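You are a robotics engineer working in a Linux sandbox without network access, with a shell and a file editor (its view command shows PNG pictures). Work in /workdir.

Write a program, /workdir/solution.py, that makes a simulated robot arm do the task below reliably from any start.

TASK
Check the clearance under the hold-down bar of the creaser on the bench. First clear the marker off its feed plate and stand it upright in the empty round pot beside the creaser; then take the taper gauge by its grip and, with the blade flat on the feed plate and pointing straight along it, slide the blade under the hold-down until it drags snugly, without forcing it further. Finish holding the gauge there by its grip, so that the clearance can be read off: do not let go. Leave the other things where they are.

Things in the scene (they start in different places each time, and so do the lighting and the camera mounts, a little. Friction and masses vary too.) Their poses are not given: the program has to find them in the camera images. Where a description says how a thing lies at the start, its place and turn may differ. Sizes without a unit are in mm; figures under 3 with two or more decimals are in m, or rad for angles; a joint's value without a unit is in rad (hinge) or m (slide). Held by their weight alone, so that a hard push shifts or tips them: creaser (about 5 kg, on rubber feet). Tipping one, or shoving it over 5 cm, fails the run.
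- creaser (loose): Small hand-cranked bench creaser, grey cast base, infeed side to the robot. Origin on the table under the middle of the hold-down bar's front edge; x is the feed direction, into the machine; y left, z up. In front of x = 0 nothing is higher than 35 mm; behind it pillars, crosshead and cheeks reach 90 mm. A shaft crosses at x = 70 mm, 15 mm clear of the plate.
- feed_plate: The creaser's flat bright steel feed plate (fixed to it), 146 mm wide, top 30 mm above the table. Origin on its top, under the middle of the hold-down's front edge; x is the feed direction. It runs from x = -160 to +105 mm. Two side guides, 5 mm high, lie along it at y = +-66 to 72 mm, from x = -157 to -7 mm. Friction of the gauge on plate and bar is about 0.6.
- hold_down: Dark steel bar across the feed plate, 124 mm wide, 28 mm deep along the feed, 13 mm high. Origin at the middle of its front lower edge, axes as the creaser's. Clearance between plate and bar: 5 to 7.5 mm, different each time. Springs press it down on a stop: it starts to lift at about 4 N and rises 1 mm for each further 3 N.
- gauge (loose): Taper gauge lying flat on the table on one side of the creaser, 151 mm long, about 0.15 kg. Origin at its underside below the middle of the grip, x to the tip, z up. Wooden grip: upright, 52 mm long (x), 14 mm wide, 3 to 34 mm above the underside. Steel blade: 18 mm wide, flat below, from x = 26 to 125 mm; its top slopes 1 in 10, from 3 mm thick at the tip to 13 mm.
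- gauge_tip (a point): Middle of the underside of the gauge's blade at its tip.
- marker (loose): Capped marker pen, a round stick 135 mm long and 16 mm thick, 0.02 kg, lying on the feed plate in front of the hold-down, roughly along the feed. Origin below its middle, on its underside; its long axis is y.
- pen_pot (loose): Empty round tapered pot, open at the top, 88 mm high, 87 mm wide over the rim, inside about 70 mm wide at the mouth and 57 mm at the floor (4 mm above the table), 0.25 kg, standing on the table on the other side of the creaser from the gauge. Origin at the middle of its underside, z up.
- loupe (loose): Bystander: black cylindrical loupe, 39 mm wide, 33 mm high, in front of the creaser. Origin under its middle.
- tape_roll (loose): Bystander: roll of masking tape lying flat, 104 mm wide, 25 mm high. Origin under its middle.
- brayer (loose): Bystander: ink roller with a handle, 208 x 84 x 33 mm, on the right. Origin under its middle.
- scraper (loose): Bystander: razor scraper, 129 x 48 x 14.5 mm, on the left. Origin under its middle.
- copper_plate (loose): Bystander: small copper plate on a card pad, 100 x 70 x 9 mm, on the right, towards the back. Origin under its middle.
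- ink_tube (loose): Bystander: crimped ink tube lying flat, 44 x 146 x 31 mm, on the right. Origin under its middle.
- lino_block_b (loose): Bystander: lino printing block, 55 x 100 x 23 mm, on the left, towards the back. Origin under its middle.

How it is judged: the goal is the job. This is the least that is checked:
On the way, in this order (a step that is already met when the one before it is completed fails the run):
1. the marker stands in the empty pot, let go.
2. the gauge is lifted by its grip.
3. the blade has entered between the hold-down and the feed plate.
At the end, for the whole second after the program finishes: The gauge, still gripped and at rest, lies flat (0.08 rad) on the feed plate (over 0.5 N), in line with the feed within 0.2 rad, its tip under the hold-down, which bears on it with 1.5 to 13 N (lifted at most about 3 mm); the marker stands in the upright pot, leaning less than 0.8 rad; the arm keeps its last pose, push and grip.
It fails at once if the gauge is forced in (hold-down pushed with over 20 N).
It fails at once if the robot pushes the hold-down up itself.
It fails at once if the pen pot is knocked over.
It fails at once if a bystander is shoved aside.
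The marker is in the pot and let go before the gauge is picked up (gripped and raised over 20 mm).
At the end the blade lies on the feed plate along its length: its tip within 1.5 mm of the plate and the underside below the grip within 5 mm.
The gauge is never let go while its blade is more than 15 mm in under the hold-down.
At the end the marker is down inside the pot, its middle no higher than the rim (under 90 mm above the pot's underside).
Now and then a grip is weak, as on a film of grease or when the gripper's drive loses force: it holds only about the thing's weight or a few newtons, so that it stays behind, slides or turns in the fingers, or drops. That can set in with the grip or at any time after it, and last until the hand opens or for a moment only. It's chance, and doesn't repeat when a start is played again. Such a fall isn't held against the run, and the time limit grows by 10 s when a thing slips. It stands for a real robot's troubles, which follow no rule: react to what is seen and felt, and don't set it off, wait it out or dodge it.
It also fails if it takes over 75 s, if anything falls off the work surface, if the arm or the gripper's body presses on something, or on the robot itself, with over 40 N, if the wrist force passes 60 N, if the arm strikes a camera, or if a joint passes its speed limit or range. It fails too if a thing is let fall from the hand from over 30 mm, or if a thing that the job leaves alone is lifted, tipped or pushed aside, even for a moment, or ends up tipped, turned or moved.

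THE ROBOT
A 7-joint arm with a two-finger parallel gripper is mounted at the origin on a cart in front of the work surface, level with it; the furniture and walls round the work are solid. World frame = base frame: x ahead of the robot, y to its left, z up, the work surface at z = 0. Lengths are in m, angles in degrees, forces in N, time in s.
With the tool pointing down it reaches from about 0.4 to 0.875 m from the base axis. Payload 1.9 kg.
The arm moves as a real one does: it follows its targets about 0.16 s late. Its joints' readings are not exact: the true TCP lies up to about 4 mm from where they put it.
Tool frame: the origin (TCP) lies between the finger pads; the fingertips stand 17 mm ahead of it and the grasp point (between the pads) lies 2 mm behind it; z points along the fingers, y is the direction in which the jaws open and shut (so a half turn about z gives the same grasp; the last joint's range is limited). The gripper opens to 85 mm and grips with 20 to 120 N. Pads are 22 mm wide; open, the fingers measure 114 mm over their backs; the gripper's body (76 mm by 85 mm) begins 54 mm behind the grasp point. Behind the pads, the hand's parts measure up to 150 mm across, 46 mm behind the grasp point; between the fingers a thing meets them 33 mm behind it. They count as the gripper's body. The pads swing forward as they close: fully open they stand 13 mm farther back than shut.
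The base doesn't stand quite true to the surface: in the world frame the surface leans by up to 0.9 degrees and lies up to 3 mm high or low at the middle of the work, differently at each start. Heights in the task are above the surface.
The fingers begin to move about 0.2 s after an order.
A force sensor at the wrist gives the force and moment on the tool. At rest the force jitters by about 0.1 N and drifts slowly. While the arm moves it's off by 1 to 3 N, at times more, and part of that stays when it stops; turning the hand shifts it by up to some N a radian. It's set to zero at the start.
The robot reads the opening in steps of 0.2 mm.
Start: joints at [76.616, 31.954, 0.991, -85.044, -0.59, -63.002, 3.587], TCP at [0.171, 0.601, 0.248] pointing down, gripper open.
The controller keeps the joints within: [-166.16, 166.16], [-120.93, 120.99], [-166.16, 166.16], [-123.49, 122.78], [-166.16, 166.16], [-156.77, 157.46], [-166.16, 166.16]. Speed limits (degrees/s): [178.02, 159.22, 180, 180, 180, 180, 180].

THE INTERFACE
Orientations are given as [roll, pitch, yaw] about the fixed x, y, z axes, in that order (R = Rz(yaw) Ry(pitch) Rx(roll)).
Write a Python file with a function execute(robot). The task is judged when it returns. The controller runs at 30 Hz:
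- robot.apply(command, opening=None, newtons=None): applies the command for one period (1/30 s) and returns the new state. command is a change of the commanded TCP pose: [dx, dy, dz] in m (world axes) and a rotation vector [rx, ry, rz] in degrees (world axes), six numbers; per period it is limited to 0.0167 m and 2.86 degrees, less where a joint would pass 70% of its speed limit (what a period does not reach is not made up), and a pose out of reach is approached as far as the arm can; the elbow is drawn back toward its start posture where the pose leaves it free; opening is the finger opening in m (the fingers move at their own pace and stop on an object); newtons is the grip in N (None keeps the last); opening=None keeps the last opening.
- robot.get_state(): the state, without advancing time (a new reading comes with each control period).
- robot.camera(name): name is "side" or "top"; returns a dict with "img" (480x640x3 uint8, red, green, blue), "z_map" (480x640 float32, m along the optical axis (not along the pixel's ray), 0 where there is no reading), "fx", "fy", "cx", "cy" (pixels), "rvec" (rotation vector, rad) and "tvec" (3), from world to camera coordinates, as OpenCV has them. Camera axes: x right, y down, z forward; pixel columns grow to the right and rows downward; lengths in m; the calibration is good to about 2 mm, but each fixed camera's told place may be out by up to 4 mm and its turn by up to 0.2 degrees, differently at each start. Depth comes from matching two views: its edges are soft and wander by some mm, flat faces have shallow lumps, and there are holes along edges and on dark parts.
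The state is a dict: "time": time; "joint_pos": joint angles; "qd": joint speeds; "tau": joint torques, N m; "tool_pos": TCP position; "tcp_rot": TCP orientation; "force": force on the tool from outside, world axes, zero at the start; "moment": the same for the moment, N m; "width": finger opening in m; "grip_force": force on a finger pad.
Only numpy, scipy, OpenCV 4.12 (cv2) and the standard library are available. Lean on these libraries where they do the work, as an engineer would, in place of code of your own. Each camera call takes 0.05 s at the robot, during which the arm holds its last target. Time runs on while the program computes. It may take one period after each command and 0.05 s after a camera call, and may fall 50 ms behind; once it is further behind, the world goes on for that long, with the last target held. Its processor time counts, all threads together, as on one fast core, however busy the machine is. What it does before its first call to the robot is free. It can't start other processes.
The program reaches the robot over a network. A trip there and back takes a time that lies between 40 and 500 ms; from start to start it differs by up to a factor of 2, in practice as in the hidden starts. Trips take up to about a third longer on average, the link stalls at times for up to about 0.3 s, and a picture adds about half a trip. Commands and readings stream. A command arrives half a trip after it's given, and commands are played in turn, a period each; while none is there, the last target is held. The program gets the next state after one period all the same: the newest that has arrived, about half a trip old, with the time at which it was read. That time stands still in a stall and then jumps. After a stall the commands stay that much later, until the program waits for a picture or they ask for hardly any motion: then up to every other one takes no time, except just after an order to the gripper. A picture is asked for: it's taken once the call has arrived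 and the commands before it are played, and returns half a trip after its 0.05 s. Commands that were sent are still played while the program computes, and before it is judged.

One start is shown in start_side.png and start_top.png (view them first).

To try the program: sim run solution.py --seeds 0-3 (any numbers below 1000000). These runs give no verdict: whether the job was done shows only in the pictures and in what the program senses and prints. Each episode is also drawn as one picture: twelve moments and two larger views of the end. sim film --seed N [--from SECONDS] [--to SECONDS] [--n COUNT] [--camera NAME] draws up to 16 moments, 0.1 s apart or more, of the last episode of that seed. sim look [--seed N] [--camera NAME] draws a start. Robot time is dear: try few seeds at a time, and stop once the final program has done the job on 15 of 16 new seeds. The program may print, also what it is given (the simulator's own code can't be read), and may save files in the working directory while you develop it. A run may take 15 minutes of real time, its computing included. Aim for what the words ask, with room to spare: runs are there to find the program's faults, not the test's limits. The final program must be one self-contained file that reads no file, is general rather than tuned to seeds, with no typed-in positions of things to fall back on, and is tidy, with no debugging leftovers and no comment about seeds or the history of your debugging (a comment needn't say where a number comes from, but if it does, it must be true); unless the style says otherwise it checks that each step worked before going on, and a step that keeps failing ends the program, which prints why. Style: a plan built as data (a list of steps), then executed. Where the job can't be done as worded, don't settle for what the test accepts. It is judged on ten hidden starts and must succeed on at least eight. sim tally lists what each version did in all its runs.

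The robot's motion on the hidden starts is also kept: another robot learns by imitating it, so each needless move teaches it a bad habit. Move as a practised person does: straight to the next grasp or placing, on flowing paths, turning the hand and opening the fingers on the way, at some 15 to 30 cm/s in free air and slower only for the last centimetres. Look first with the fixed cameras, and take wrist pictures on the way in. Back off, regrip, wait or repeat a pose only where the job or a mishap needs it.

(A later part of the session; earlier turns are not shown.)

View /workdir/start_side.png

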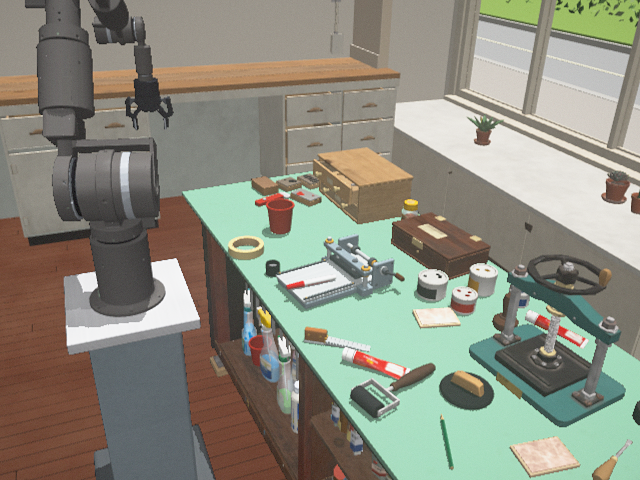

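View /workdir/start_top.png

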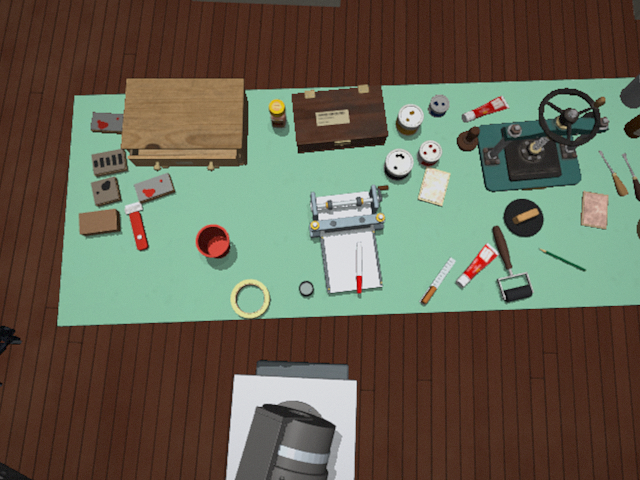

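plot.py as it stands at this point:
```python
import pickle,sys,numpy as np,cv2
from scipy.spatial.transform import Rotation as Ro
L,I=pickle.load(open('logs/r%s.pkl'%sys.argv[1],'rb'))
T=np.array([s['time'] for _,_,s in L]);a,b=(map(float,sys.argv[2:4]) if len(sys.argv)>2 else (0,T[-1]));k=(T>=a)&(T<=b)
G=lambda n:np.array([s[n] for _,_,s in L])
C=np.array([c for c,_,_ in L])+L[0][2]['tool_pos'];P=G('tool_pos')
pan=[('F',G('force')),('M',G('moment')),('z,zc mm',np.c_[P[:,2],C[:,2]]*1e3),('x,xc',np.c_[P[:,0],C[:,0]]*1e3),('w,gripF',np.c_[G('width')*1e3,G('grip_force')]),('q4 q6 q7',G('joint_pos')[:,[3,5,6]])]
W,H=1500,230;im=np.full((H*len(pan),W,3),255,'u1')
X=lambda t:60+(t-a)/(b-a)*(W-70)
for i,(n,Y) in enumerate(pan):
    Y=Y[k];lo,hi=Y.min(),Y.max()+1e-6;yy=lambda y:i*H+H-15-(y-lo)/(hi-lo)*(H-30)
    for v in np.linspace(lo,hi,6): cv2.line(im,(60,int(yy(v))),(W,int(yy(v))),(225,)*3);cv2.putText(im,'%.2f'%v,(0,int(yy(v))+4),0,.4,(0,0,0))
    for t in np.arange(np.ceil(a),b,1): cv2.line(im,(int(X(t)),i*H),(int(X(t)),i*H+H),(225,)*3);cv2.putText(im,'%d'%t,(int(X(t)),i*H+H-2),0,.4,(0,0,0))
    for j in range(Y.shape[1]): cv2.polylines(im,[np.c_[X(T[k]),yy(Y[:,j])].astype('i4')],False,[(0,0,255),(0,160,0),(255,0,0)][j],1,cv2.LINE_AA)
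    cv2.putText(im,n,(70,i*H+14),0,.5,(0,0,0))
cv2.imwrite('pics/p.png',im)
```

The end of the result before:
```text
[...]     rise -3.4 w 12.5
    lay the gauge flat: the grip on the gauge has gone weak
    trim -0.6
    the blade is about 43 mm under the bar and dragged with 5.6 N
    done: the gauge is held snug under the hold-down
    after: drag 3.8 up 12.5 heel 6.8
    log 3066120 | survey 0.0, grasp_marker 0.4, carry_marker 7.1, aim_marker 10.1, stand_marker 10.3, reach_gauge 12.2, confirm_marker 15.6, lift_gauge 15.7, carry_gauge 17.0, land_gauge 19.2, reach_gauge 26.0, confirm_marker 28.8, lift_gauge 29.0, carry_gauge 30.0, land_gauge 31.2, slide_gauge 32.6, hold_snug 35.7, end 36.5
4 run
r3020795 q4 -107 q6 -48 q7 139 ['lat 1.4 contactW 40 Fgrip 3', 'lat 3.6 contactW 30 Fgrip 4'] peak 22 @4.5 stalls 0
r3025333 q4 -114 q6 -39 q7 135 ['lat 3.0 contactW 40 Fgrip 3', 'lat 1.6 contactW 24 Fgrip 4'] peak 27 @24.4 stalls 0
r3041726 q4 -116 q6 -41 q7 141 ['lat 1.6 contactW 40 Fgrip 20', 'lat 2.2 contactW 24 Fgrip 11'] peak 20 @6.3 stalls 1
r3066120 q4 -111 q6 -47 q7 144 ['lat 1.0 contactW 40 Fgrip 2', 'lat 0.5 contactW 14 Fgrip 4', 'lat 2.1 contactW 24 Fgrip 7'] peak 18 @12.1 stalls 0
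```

```bash
cd /workdir; python3 plot.py 3041726; awk 'length>110' solution.py; sed -n '/^# Moving/,$p' solution.py | head -c 29000
```

View /workdir/pics/p.png

```text
    job.pivot, job.low_end = in_hand(arm.pose(), [pivot, pivot + (MARKER_LENGTH - MARKER_INSET) * along]) * [1, 0, 1]
    print(f"the blade is about {tip_depth(job) * 1000:.0f} mm under the bar and dragged with {np.median(drags):.1f} N")
# Moving. A hand pose is (x, y, h, yaw, tilt, roll): the TCP as a bench point,
# with the fingers pointing down and the wrist leaning by `tilt` towards `yaw`.
# --------------------------------------------------------------------------

SPEED, TURN_RATE, ACCELERATION = 0.28, np.radians(70), 0.7
START_TARGET = np.array([0.1708, 0.6011, 0.2484])   # the arm sags up to 1 mm below it
FOLLOW_LAG = 0.25           # s from sending a target to reading the hand there
COLLISION_FORCE = 30.0
EMPTY_WIDTH = 0.006
FLIP = Rotation.from_euler("x", np.pi)
SENSOR_BACK = 0.175         # force sensor behind the TCP
WRIST_BACK = 0.305          # wrist centre behind the TCP
SHOULDER = np.array([0.0, 0.0, 0.301])
WRIST_REACH = (0.45, 0.88)  # from the shoulder
HAND_OUTLINE = np.r_[grid((-11, 11), (-33, -22, 22, 33), [2]),
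                     grid((-15, 15), (-50, 50), [-25]),
                     grid((-15, 15), (-70, -50, 50, 70), [-48]),
                     grid((-38, 0, 38), (-35, 0, 35), (-56, -90))]


def hand(point, yaw, tilt):
    return np.r_[point, yaw, tilt, 0.0]


def moved(pose, shift):
    return pose + np.r_[shift, 0, 0, 0]


def attitude(pose):
    return Rotation.from_euler("ZYX", pose[3:]) * FLIP


def on_hand(pose, points):
    """Bench points of points given in the tool frame."""
    return pose[:3] + attitude(pose).apply(points)


def in_hand(pose, points):
    """Bench points in the tool frame."""
    return attitude(pose).inv().apply(points - pose[:3])


def within_reach(pose):
    distance = np.linalg.norm(on_hand(pose, [0, 0, -WRIST_BACK]) - SHOULDER)
    return WRIST_REACH[0] < distance < WRIST_REACH[1]


def timed_path(corners, speed, creep_length, creep_speed):
    """Poses, one per period, on a smooth curve that rounds off the corners."""
    corners = np.array(corners)
    degree = min(2, len(corners) - 1)
    knots = np.r_[[0] * degree, np.linspace(0, 1, len(corners) - degree + 1), [1] * degree]
    curve = BSpline(knots, corners, degree)
    shares = np.linspace(0, 1, 300)
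    steps = np.diff(curve(shares), axis=0) * np.repeat([1, speed / TURN_RATE], 3)
    lengths = np.linalg.norm(steps.reshape(-1, 2, 3), axis=2).max(axis=1) + 1e-9
    along = np.r_[0, np.cumsum(lengths)]
    bend = np.linalg.norm(np.diff(steps / lengths[:, None], axis=0), axis=1) / lengths[1:]
    limit = np.r_[0, np.minimum(speed, np.sqrt(1.5 * ACCELERATION / (bend + 1e-9))), 0]
    limit = np.minimum(limit, creep_speed + 8 * np.maximum(along[-1] - along - creep_length, 0))
    pace = np.sqrt((limit ** 2 + 2 * ACCELERATION * abs(along[:, None] - along)).min(axis=1))
    times = np.r_[0, np.cumsum(2 * lengths / (pace[1:] + pace[:-1]))]
    timed = np.interp(np.arange(-1, times[-1] / DT + 2) * DT, times, shares)
    return curve(np.r_[gaussian_filter1d(timed, 1.0, mode="nearest")[1:-1], 1.0])


class Arm:
    """Streams hand poses to the robot and keeps its readings."""

    def __init__(self, robot, plane):
        self.robot = robot
        self.plane = np.array(plane, float)
        self.lean = Rotation.from_rotvec([plane[1], -plane[0], 0])
        self.states = [robot.get_state()]
        self.stale = 0
        self.target = self.pose()
        sag = START_TARGET - self.state["tool_pos"]
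        if np.linalg.norm(sag) < 0.002:
            self.target = moved(self.target, sag)
        self.opening = self.newtons = None
        self.held = None

    @property
    def state(self):
        return self.states[-1]

    def read(self, state):
        if state["time"] > self.state["time"]:
            self.states.append(state)
            self.stale = 0
        else:
            self.stale += 1

    def position(self):
        x, y, z = self.state["tool_pos"]
        return np.array([x, y, z - self.plane @ [x, y, 1]])

    def pose(self):
        turn = Rotation.from_euler("xyz", self.state["tcp_rot"], degrees=True)
        return np.r_[self.position(), (self.lean.inv() * turn * FLIP).as_euler("ZYX")]

    def mean(self, key, count=2, ago=0):
        """Mean of `count` readings, the last of them `ago` readings back."""
        end = max(len(self.states) - ago, 1)
        return np.mean([state[key] for state in self.states[max(end - count, 0):end]], axis=0)

    def wrench(self, count=2, ago=0):
        """Force and moment at the sensor, along (ahead, left, up) of the hand's yaw."""
        turn = Rotation.from_euler("z", -self.pose()[3])
        return turn.apply([self.mean("force", count, ago), self.mean("moment", count, ago)])

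    def raise_surface(self, rise):
        self.plane[2] += rise
        self.target = moved(self.target, -rise * UP)

    def tick(self, pose):
        shift = pose[:3] - self.target[:3]
        shift[2] += self.plane[:2] @ shift[:2]
        turn = self.lean.apply((attitude(pose) * attitude(self.target).inv()).as_rotvec())
        self.read(self.robot.apply(np.r_[shift, np.degrees(turn)], self.opening, self.newtons))
        self.target = np.array(pose)
        if self.held and self.state["width"] < EMPTY_WIDTH:
            lost, self.held = self.held, None
            raise StepFailed(f"the {lost} slipped out of the fingers")

    def wait(self, seconds, until=lambda: False):
        """Hold the pose; True as soon as `until` holds."""
        for _ in range(round(seconds / DT)):
            self.tick(self.target)
            if until():
                return True
        return False

    def behind(self, lead, speed):
        """Whether the link is lagging too much to feel one's way on at this speed.

        `lead` is how far the target is ahead of the hand.
        """
        return self.stale > 1 or lead > 0.0008 + FOLLOW_LAG * speed

    def move(self, *corners, speed=SPEED, creep=(0.0, SPEED), until=lambda: False):
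        """Follow a curve to the last pose; True if `until` ended it early.

        `creep` gives the length and the speed of a slow last stretch downward.
        """
        for pose in timed_path([self.target, *corners], speed, *creep):
            way = pose[:3] - self.target[:3]
            creeping = np.linalg.norm(pose[:3] - corners[-1][:3]) < creep[0]
            for waited in itertools.count():
                waiting = (creeping and waited < (15 if self.stale else 4)
                           and self.behind(self.position()[2] - self.target[2], creep[1]))
                self.tick(self.target if waiting else pose)
                if until():
                    return True
                if not waiting:
                    break
            force = self.mean("force")
            if np.linalg.norm(force) > COLLISION_FORCE and force @ way < 0:
                self.give_way()
                raise StepFailed("the hand ran into something")
        return False

    def give_way(self):
        """Take the target back at once to where the hand is, and off what it presses on."""
        relief = np.clip(0.0002 * self.mean("force"), -0.003, 0.003)
        for shift in [(self.position() + relief - self.target[:3]) / 4] * 4:
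            self.tick(moved(self.target, shift))

    def arrive(self):
        """Wait for the hand to reach its target, making up any commands the controller cut short."""
        def there():
            pose = self.pose()
            turned = (attitude(pose) * attitude(self.target).inv()).magnitude()
            return turned < 0.04 and np.linalg.norm(pose[:3] - self.target[:3]) < 0.008

        if there() or self.wait(1.0, until=there):
            return
        goal, self.target = self.target, self.pose()
        self.target[3] = goal[3] + wrap(self.target[3] - goal[3])
        self.move(goal, speed=SPEED / 2)
        require(self.wait(1.0, until=there), "the hand does not reach its target")

    def feel_down(self, *corners, reach, speed, load, threshold=2.0):
        """Come down on the last pose, creeping from `reach` above it to as far below.

        Returns whether the hand touched, which is when `load`, a function of
        the change in the wrench, passes the threshold.
        """
        goal = corners[-1]

        def touched():
            height = self.position()[2] - goal[2]
            if height > reach + 0.025:
                return False
            needed = threshold if height < reach + 0.001 else 6.0
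            return load(self.wrench() - self.wrench(5, ago=7)) > needed

        return (self.move(*corners[:-1], moved(goal, reach * UP), moved(goal, -reach * UP),
                          creep=(2 * reach, speed), until=touched)
                or self.wait(0.4, until=touched))


# --------------------------------------------------------------------------
# The job.
# --------------------------------------------------------------------------

MARKER_OPENING, MARKER_GRIP = 0.040, 20.0
MARKER_INSET = 0.025                # grasp this far from the end that goes up
POT_TILT = np.radians(-69)          # the hand's greatest tilt over the pot
HOVER_HEIGHT = POT_RIM + 0.03       # of the marker's low end before it goes in
GAUGE_OPENING, GAUGE_GRIP = 0.048, 28.0
GAUGE_GRASP = np.array([0.004, 0.0, 0.028])     # TCP in the gauge's frame
GAUGE_TILT = np.radians(22)         # keeps the wrist in reach at the plate's near end
NOSE_DOWN = np.radians(0.4)         # the tip lands first and cannot catch on the bar
CARRY_HEIGHT = PLATE_TOP + 0.025    # of the gauge's underside
TRAVEL_HEIGHT = 0.19                # of the TCP, clear of the marker in the pot
FRICTION = 0.6
HEEL_LOAD = 1.5                     # keeps the gauge flat on the plate
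SNUG_DRAG = 4.0                     # the bar is about to lift off its stop
SNUG_TRAVEL = 0.005                 # from there on, to have it bear on the blade
SLIDE_SPEED = 0.017
# How far the tip is under the bar's front edge: the gauge comes down between the
# first two depths, and a clearance of 5 to 7.5 mm stops it between the last two.
APPROACH_DEPTH, LANDED_DEPTH, MIN_DEPTH, MAX_DEPTH = -0.035, -0.005, 0.008, 0.064
CLEAR_DEPTH = -0.02                 # where the gauge may be let go


class Job:
    """What is known about the scene, shared by the steps."""

    def __init__(self, robot):
        self.robot = robot
        self.arm = None
        self.first = {}                     # each camera's view at the start
        self.top = None                     # latest clear view from above
        self.creaser = self.pot = self.marker = self.gauge = None
        self.home_yaw = None                # bearing of the arm at the start
        self.pivot = self.low_end = None    # ends of the hanging marker, tool frame
        self.marker_placed = False
        self.gauge_pose = None              # hand pose in which the gauge was taken
        self.grip_height = None             # TCP above the gauge's underside
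        self.grip_width = None
        self.hanging = None                 # wrench with the gauge free in the air
        self.seat = None                    # TCP height with the gauge flat on the plate
        self.free_drag = 0.0                # what bar_drag reads before the bar is met
        self.depth = self.trim = 0.0        # targets on the plate: tip depth, height correction

    def look(self, camera):
        shot = self.robot.camera(camera)
        if self.arm:
            self.arm.read(self.robot.get_state())
        return View(shot, self.first.get(camera))


def bearing(point):
    return np.arctan2(point[1], point[0])


def upward_force(wrench):
    return wrench[0, 2]


def tip_force(wrench):
    """The share of the gauge's support that acts at its tip."""
    (ahead, _, up), (_, pitch, _) = wrench
    behind = SENSOR_BACK * np.sin(GAUGE_TILT)
    below = SENSOR_BACK * np.cos(GAUGE_TILT) + GAUGE_GRASP[2]
    return (up * behind - ahead * below - pitch) / (GAUGE_TIP - GAUGE_GRASP[0])


def heel_force(wrench):
    """The share of the gauge's support that acts below its grip."""
    return upward_force(wrench) - tip_force(wrench)


def bar_drag(wrench):
    """The resistance to sliding beyond that of the hand's own load on the plate."""
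    ahead, _, up = wrench[0]
    return -ahead - FRICTION * up


def arc(start, goal, rise):
    """Corners of a path that leaves upward, passes at travel height and comes down on `goal`."""
    corners = [moved(goal, rise * UP), moved(goal, 0.03 * UP)]
    if np.linalg.norm(goal[:2] - start[:2]) > 0.15:
        middle = (start + corners[0]) / 2
        middle[:2] *= max(1, 0.53 / np.linalg.norm(middle[:2]))
        middle[4] = max(middle[4], 0.0)
        middle[2] = max(middle[2], TRAVEL_HEIGHT + 0.02)
        corners.insert(0, middle)
    return corners


def grip(arm, thing, newtons):
    """Close the fingers, and check that they hold the thing firmly."""
    arm.opening, arm.newtons = 0.0, newtons

    def stopped():
        still = abs(arm.mean("width", 1) - arm.mean("width", 1, ago=2)) < 0.0005
        return still and arm.state["width"] < 0.025 and arm.state["grip_force"] > 0.5 * arm.newtons

    firm = arm.wait(1.2, until=stopped)
    require(arm.state["width"] > EMPTY_WIDTH, f"the fingers closed beside the {thing}")
    require(firm, f"the grip on the {thing} is weak")
    arm.held = thing


def let_go(arm, opening):
    arm.held, arm.opening = None, opening
    require(arm.wait(1.5, until=lambda: arm.state["width"] > 0.02), "the fingers did not open")


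def turn_in_hand(job, name, pivot, ends, turns):
    """Which of `turns` about the pads a held stick has made, as the side camera shows it.

    `pivot` and `ends`, the ends of the stick's visible part, are in the tool frame.
    """
    view = job.look("side")
    pose = job.arm.pose()
    starts, tips = (on_hand(pose, pivot + Rotation.from_euler("y", turns).apply(end - pivot)) for end in ends)
    scores = stick_scores(view, name, starts, tips, 0.01)
    unturned = scores[abs(turns) < 0.06].max()
    return turns[scores.argmax()] if scores.max() > max(0.35, unturned + 0.1) else 0.0


def survey(job):
    job.arm, job.first = None, {}
    job.first = {camera: job.look(camera) for camera in ("top", "side")}
    job.top = top = job.first["top"]
    job.creaser = require(find_creaser(top), "the creaser is not to be seen")
    job.pot = require(find_pot(top), "the pot is not to be seen")
    job.marker = require(find_marker(top, job.creaser), "the marker is not to be seen")
    job.gauge = require(find_gauge(top, job.creaser), "the gauge is not to be seen")
    # The surface lies within 3 mm of z = 0, which is closer than the cameras can tell.
    plane = top.plane.copy()
    seen = plane @ np.r_[job.creaser[:2], 1]
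    plane[2] += np.clip(0.2 * seen, -0.003, 0.003) - seen
    job.arm = Arm(job.robot, plane)
    # The side camera's depth is too slanted to measure the surface by.
    job.first["side"].plane = job.arm.plane
    job.home_yaw = bearing(job.arm.target)


def marker_grasp(job):
    """The grasp near one end of the marker that leaves the hand room, and that end's sign."""
    marker = job.marker
    far = 1 if heading(marker.yaw) @ marker.at() > 0 else -1
    options = []
    for tilt, end in itertools.product(np.radians([10, 25, 40]), (far, -far)):
        spot = marker.at(end * (MARKER_LENGTH / 2 - MARKER_INSET))
        support = PLATE_TOP * on_plate(job.creaser, spot, margin=0.005)
        yaw = bearing(spot) + wrap(marker.yaw + (end < 0) * np.pi - bearing(spot))
        fingertips = 0.0145 * np.cos(tilt) + 0.011 * np.sin(tilt)
        spot = np.r_[spot[:2], support + fingertips] + (fingertips - 0.005) * np.tan(tilt) * heading(yaw)
        pose = hand(spot, yaw, tilt)
        if within_reach(pose) and abs(yaw - bearing(spot)) < np.radians(140):
            outline = on_hand(pose, HAND_OUTLINE)
            overlap = (job.top.sample("obstacle", outline[None])[0] - outline[:, 2]).max()
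            options.append((max(overlap, 0.004), len(options), pose, end))
    return min(require(options, "the marker lies out of reach"))[2:]


def grasp_marker(job):
    """Feel for the surface beside the marker with the fingertips, then close on it."""
    arm = job.arm
    pose, end = marker_grasp(job)
    arm.opening = MARKER_OPENING
    touched = arm.feel_down(*arc(arm.target, pose, 0.12), pose, reach=0.0045, speed=0.004, load=upward_force)
    require(touched, "the fingertips felt no surface by the marker")
    rise = arm.position()[2] - pose[2]
    # The pads swing forward as they close, so the hand gives way first.
    arm.tick(moved(pose, (rise + 0.0045) * UP))
    if abs(rise) < 0.008:
        arm.raise_surface(rise)
    arm.wait(0.07)
    grip(arm, "marker", MARKER_GRIP)
    along = -heading(pose[3])
    pivot = job.marker.at(end * (MARKER_LENGTH / 2 - MARKER_INSET))
    pivot[2] = arm.position()[2] - 0.012
    job.pivot, job.low_end = in_hand(arm.pose(), [pivot, pivot + (MARKER_LENGTH - MARKER_INSET) * along]) * [1, 0, 1]


def pot_pose(job, height):
    """Hand pose that holds the marker near upright, its low end at `height` over the pot.

    The wrist stays on the creaser's side of the pot, well within reach, and so
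    that the side camera sees the plane in which the marker could swing.
    """
    x, _, z = job.low_end - job.pivot
    upright = np.arctan2(x, z)
    tilt = max(upright, POT_TILT)
    sight = bearing(job.pot.at() - job.first["side"].eye)
    best = None
    for angle in np.radians([85, 95, 105, 115]):
        yaw = bearing(job.pot) + angle * np.sign(job.pot.y - job.creaser.y)
        pose = hand(job.pot.at(h=height) - 0.045 * np.tan(tilt - upright) * heading(yaw), yaw, tilt)
        pose = moved(pose, -attitude(pose).apply(job.low_end))
        if best is None or within_reach(pose):
            best = pose
        if abs(np.sin(yaw - sight)) > 0.45:
            break
    return best


def carry_marker(job):
    """Lift the marker and swing it upright on the way to the pot."""
    arm = job.arm
    goal = pot_pose(job, HOVER_HEIGHT)
    lifted = moved(arm.target, (0.13 - arm.target[2]) * UP)
    if np.linalg.norm(lifted[:2] - job.pot[:2]) < 0.18:
        lifted[2] = goal[2]
    middle = (lifted + goal) / 2
    middle[2:5] = goal[2] + 0.02, 0.2 * lifted[3] + 0.8 * goal[3], np.radians(-5)
    arm.move(lifted, middle, goal)
    arm.arrive()


def aim_marker(job):
    """See how the marker hangs in the fingers, and correct the hand if it has turned."""
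    arm = job.arm
    for _ in range(4):
        stick = job.low_end - job.pivot
        turn = turn_in_hand(job, "new pen", job.pivot, [job.pivot + 0.2 * stick, job.low_end],
                            np.radians(np.arange(-90, 103, 3)))
        if not turn:
            return
        print(f"the marker has turned {np.degrees(turn):.0f} deg in the fingers")
        job.low_end = job.pivot + Rotation.from_euler("y", turn).apply(stick)
        goal = pot_pose(job, HOVER_HEIGHT)
        arm.move(moved((arm.target + goal) / 2, 0.05 * abs(turn) * UP), goal)
        arm.arrive()
    raise StepFailed("the marker keeps turning in the fingers")


def stand_marker(job):
    """Lower the marker until it meets the pot's floor, and let go."""
    arm = job.arm
    floor = pot_pose(job, POT_FLOOR + 0.003)
    arm.feel_down(pot_pose(job, POT_RIM), floor, reach=0.007, speed=0.015, load=upward_force, threshold=1.2)
    arm.held, arm.opening = None, MARKER_OPENING
    arm.give_way()
    let_go(arm, MARKER_OPENING)


def reach_gauge(job):
    """Go from wherever the hand is to the gauge's grip."""
    arm, gauge = job.arm, job.gauge
    yaw = bearing(gauge) + wrap(gauge.yaw - bearing(gauge))
    pose = hand(gauge.at(*GAUGE_GRASP), yaw, GAUGE_TILT)
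    require(within_reach(pose), "the gauge lies out of reach")
    arm.opening = GAUGE_OPENING
    leave = [] if arm.target[2] > TRAVEL_HEIGHT else [clear_of_pot(arm.target)]
    arm.move(*leave, *arc(leave[0] if leave else arm.target, pose, 0.12), pose, creep=(0.015, 0.08))


def clear_of_pot(pose):
    """The pose drawn back and up, so that the open fingers leave what they held."""
    back = attitude(pose).apply([0, 0, -0.04])
    return moved(pose, back + max(TRAVEL_HEIGHT - pose[2] - back[2], 0.02) * UP)


def confirm_marker(job):
    """Look into the pot while the hand comes to rest, before the gauge is lifted."""
    if job.marker_placed:
        job.arm.wait(0.2)
    else:
        job.marker_placed = require(marker_in_pot(job.look("top"), job.pot), "the marker is not in the pot")


def check_gauge_grip(job):
    require(job.arm.mean("grip_force") > 0.5 * GAUGE_GRIP, "the grip on the gauge has gone weak")
    require(job.arm.mean("width") < job.grip_width + 0.003, "the fingers have been forced off the grip")


def lift_gauge(job):
    """Lift the gauge, and check that it has not sagged in the fingers."""
    arm, gauge = job.arm, job.gauge
    # The hand must not go on sinking once the fingers have hold.
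    arm.opening, arm.newtons = 0.0, GAUGE_GRIP
    arm.wait(0.1)
    arm.tick(moved(arm.target, np.clip(arm.position()[2] - arm.target[2] + 0.0005, 0, 0.004) * UP))
    grip(arm, "gauge", GAUGE_GRIP)
    job.grip_height = arm.position()[2] - gauge.h
    job.grip_width = arm.state["width"]
    blade = in_hand(arm.pose(), [gauge.at(0.04, 0, 0.007), gauge.at(GAUGE_TIP, 0, 0.002)]) * [1, 0, 1]
    depth = job.creaser.local(gauge.at(GAUGE_TIP))[0]
    if gauge.h and depth > LANDED_DEPTH:
        arm.move(moved(arm.target, (CLEAR_DEPTH - depth) * heading(job.creaser.yaw)), speed=0.03)
    job.gauge_pose = arm.target
    arm.move(moved(arm.target, (CARRY_HEIGHT - gauge.h) * UP), speed=0.2, until=lambda: check_gauge_grip(job))
    if not gauge.h:
        turn = turn_in_hand(job, "new steel", np.zeros(3), blade, np.radians(np.arange(-45, 4, 3)))
        require(abs(turn) < 0.17, "the gauge has turned in the fingers")


def plate_pose(job, depth, sideways=0.0, lift=0.0):
    """Hand pose with the gauge along the feed and its tip `depth` under the bar."""
    point = job.creaser.at(depth - GAUGE_TIP + GAUGE_GRASP[0], sideways, PLATE_TOP + job.grip_height + lift)
    return hand(point, job.creaser.yaw, GAUGE_TILT + NOSE_DOWN)


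def carry_route(job):
    """Corners that bring the blade over the plate in front of the pillars."""
    lift = CARRY_HEIGHT - PLATE_TOP
    side = job.creaser.local(job.gauge_pose[:3])[1]
    beside = [plate_pose(job, CLEAR_DEPTH - 0.005, np.sign(side) * 0.17, lift)] if abs(side) > 0.17 else []
    return beside + [plate_pose(job, APPROACH_DEPTH, 0.0, lift + 0.005)]


def carry_gauge(job):
    """Bring the gauge to just above the plate, in line with the feed."""
    arm = job.arm
    steady = arm.wrench(3)

    def touched():
        check_gauge_grip(job)
        change = arm.wrench() - steady
        if abs(job.creaser.local(arm.position())[1]) > 0.02:
            require(np.linalg.norm(change[1]) < 0.35, "the blade caught on something")
        return upward_force(change) > 8

    job.depth, job.trim = APPROACH_DEPTH + 0.006, 0.004
    goal = plate_pose(job, job.depth, lift=job.trim)
    corner = plate_pose(job, APPROACH_DEPTH, lift=job.trim + 0.001)
    if arm.move(*carry_route(job), corner, goal, creep=(0.008, 0.02), until=touched):
        arm.give_way()
        slid = arm.position()[2] - PLATE_TOP - job.grip_height
        require(slid < 0.012, "the gauge has slid down in the fingers")
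        job.grip_height += slid
        arm.move(plate_pose(job, job.depth, lift=job.trim))
        arm.wait(0.4)


def tip_depth(job):
    return job.creaser.local(job.arm.position())[0] + GAUGE_TIP - GAUGE_GRASP[0]


def land_gauge(job):
    """Set the gauge down tip first, then flat.

    The hand creeps forward all the while, which keeps the joints from sticking.
    """
    arm = job.arm
    touched = False
    for _ in range(round(8 / DT)):
        check_gauge_grip(job)
        above = arm.position()[2] - arm.target[2]
        if not touched:
            job.hanging = arm.wrench(5, ago=5)
        change = arm.wrench() - job.hanging
        slow = abs(arm.mean("tool_pos", 1, ago=8) - arm.mean("tool_pos", 1))[2] < 0.003
        touched = upward_force(change) > (1.0 if slow else 3.0)
        if touched and heel_force(change) > HEEL_LOAD:
            job.seat = arm.position()[2]
            return
        require(job.trim > -0.008, "the gauge did not meet the plate")
        sink = 0.0015 if touched else 0.0035
        if not arm.behind(above - 0.001, sink):
            job.trim -= sink * DT
        job.depth += min(SLIDE_SPEED, 1.2 * (LANDED_DEPTH - job.depth)) * DT
        arm.tick(plate_pose(job, job.depth, lift=job.trim))
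    raise StepFailed("the hand makes no headway")


def gap_to_plate(job):
    return job.arm.position()[2] - job.seat


def glide(job, speed):
    """One period of sliding, with the gauge kept lightly on the plate."""
    arm = job.arm
    if not arm.behind(np.sign(speed) * (job.depth - tip_depth(job)) - 0.004, abs(speed)):
        job.depth += speed * DT
    excess = heel_force(arm.wrench() - job.hanging) - HEEL_LOAD
    if excess > 0:
        job.seat = arm.position()[2]
    rate = 0.0001 * np.clip(excess, -3, 6) - 1.2 * max(gap_to_plate(job) - 0.0002, 0)
    job.trim = np.clip(job.trim + rate * DT, -0.009, 0.009)
    relief = 0.00003 * np.clip(excess, -3, 30) + 0.00003 * np.clip(excess - 8, 0, 30)
    arm.tick(plate_pose(job, job.depth, lift=job.trim + relief))


def slide_gauge(job):
    """Slide the blade under the bar until, lying flat, it begins to drag."""
    arm = job.arm
    free = []
    easy_depth = MIN_DEPTH
    for _ in range(round(12 / DT)):
        depth, drag = tip_depth(job), bar_drag(arm.wrench() - job.hanging)
        if depth < MIN_DEPTH:
            require(drag < 2 * SNUG_DRAG, "the blade's tip butted against the bar")
            free.append(drag)
            job.free_drag = np.median(free[-20:])
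        drag -= job.free_drag
        snug = depth >= MIN_DEPTH and drag > SNUG_DRAG
        if snug and gap_to_plate(job) < 0.0004:
            return
        if drag < 0.4 * SNUG_DRAG:
            easy_depth = max(depth, MIN_DEPTH)
        check_gauge_grip(job)
        require(depth < min(MAX_DEPTH, easy_depth + 0.012), "the gauge slides in the fingers")
        glide(job, 0.0 if snug else SLIDE_SPEED)
    raise StepFailed("the hand makes no headway")


def hold_snug(job):
    """Go on just far enough for the bar to bear on the blade, then stop pushing."""
    arm = job.arm
    goal = tip_depth(job) + SNUG_TRAVEL
    drags = []
    for _ in range(round(0.6 / DT)):
        glide(job, SLIDE_SPEED * (job.depth < goal + 0.0025))
        drags.append(bar_drag(arm.wrench() - job.hanging) - job.free_drag)
        if tip_depth(job) > goal:
            break
    # Any error left between target and hand would wind the servos up against the plate.
    rest = arm.pose()
    for period in range(round(2.5 / DT)):
        load = upward_force(arm.wrench(4) - job.hanging)
        if period * DT > 0.5 and load > 0:
            break
        rest[2] += 0.0002 * np.clip(load - np.clip(load, 2, 4), -2, 6) * DT
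        arm.tick(rest)
    require(load > -2, "the gauge does not rest on the plate")
    print(f"the blade is about {tip_depth(job) * 1000:.0f} mm under the bar and dragged with {np.median(drags):.1f} N")


# Recoveries. Each returns the name of the step to go on with.

def look_again(job):
    return "survey the bench"


def search(job, find):
    """Swing the arm out of the top camera's way, farther if need be, until `find` succeeds."""
    arm = job.arm
    for yaw in (min(bearing(arm.target) + 0.9, job.home_yaw), job.home_yaw):
        raised = clear_of_pot(arm.target)
        aside = hand(0.58 * heading(yaw) + 0.25 * UP, yaw / 2, 0.0)
        if np.linalg.norm(aside[:2] - raised[:2]) > 0.03:
            middle = (raised + aside) / 2
            middle[:3] = 0.55 * heading((bearing(raised) + yaw) / 2) + 0.26 * UP
            arm.move(raised, middle, aside)
        arm.arrive()
        job.top = job.look("top")
        found = find(job.top)
        if found:
            return found
    return None


def recover_marker(job):
    arm = job.arm
    if arm.held:
        goal = pot_pose(job, HOVER_HEIGHT)
        arm.move(moved(arm.target, (goal[2] + 0.02 - arm.target[2]) * UP), goal)
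        arm.arrive()
        return "aim the marker at the pot"
    let_go(arm, MARKER_OPENING)
    found = search(job, lambda view: find_marker(view, job.creaser) or marker_in_pot(view, job.pot))
    require(found, "the marker is nowhere to be seen")
    job.pot = find_pot(job.top) or job.pot
    if isinstance(found, Place):
        job.marker = found
        return "grasp the marker"
    job.marker_placed = True
    return "reach for the gauge"


def recover_gauge(job):
    let_go(job.arm, GAUGE_OPENING)
    job.gauge = require(search(job, lambda view: find_gauge(view, job.creaser)),
                        "the gauge is not to be seen lying flat")
    return "reach for the gauge"


def put_gauge_down(job):
    """Set the gauge down, on the plate if it is over it or else where it lay, to grip it afresh."""
    arm = job.arm
    if arm.held:
        over_plate = abs(job.creaser.local(arm.target[:3])[1]) < 0.03
        goal = p
```

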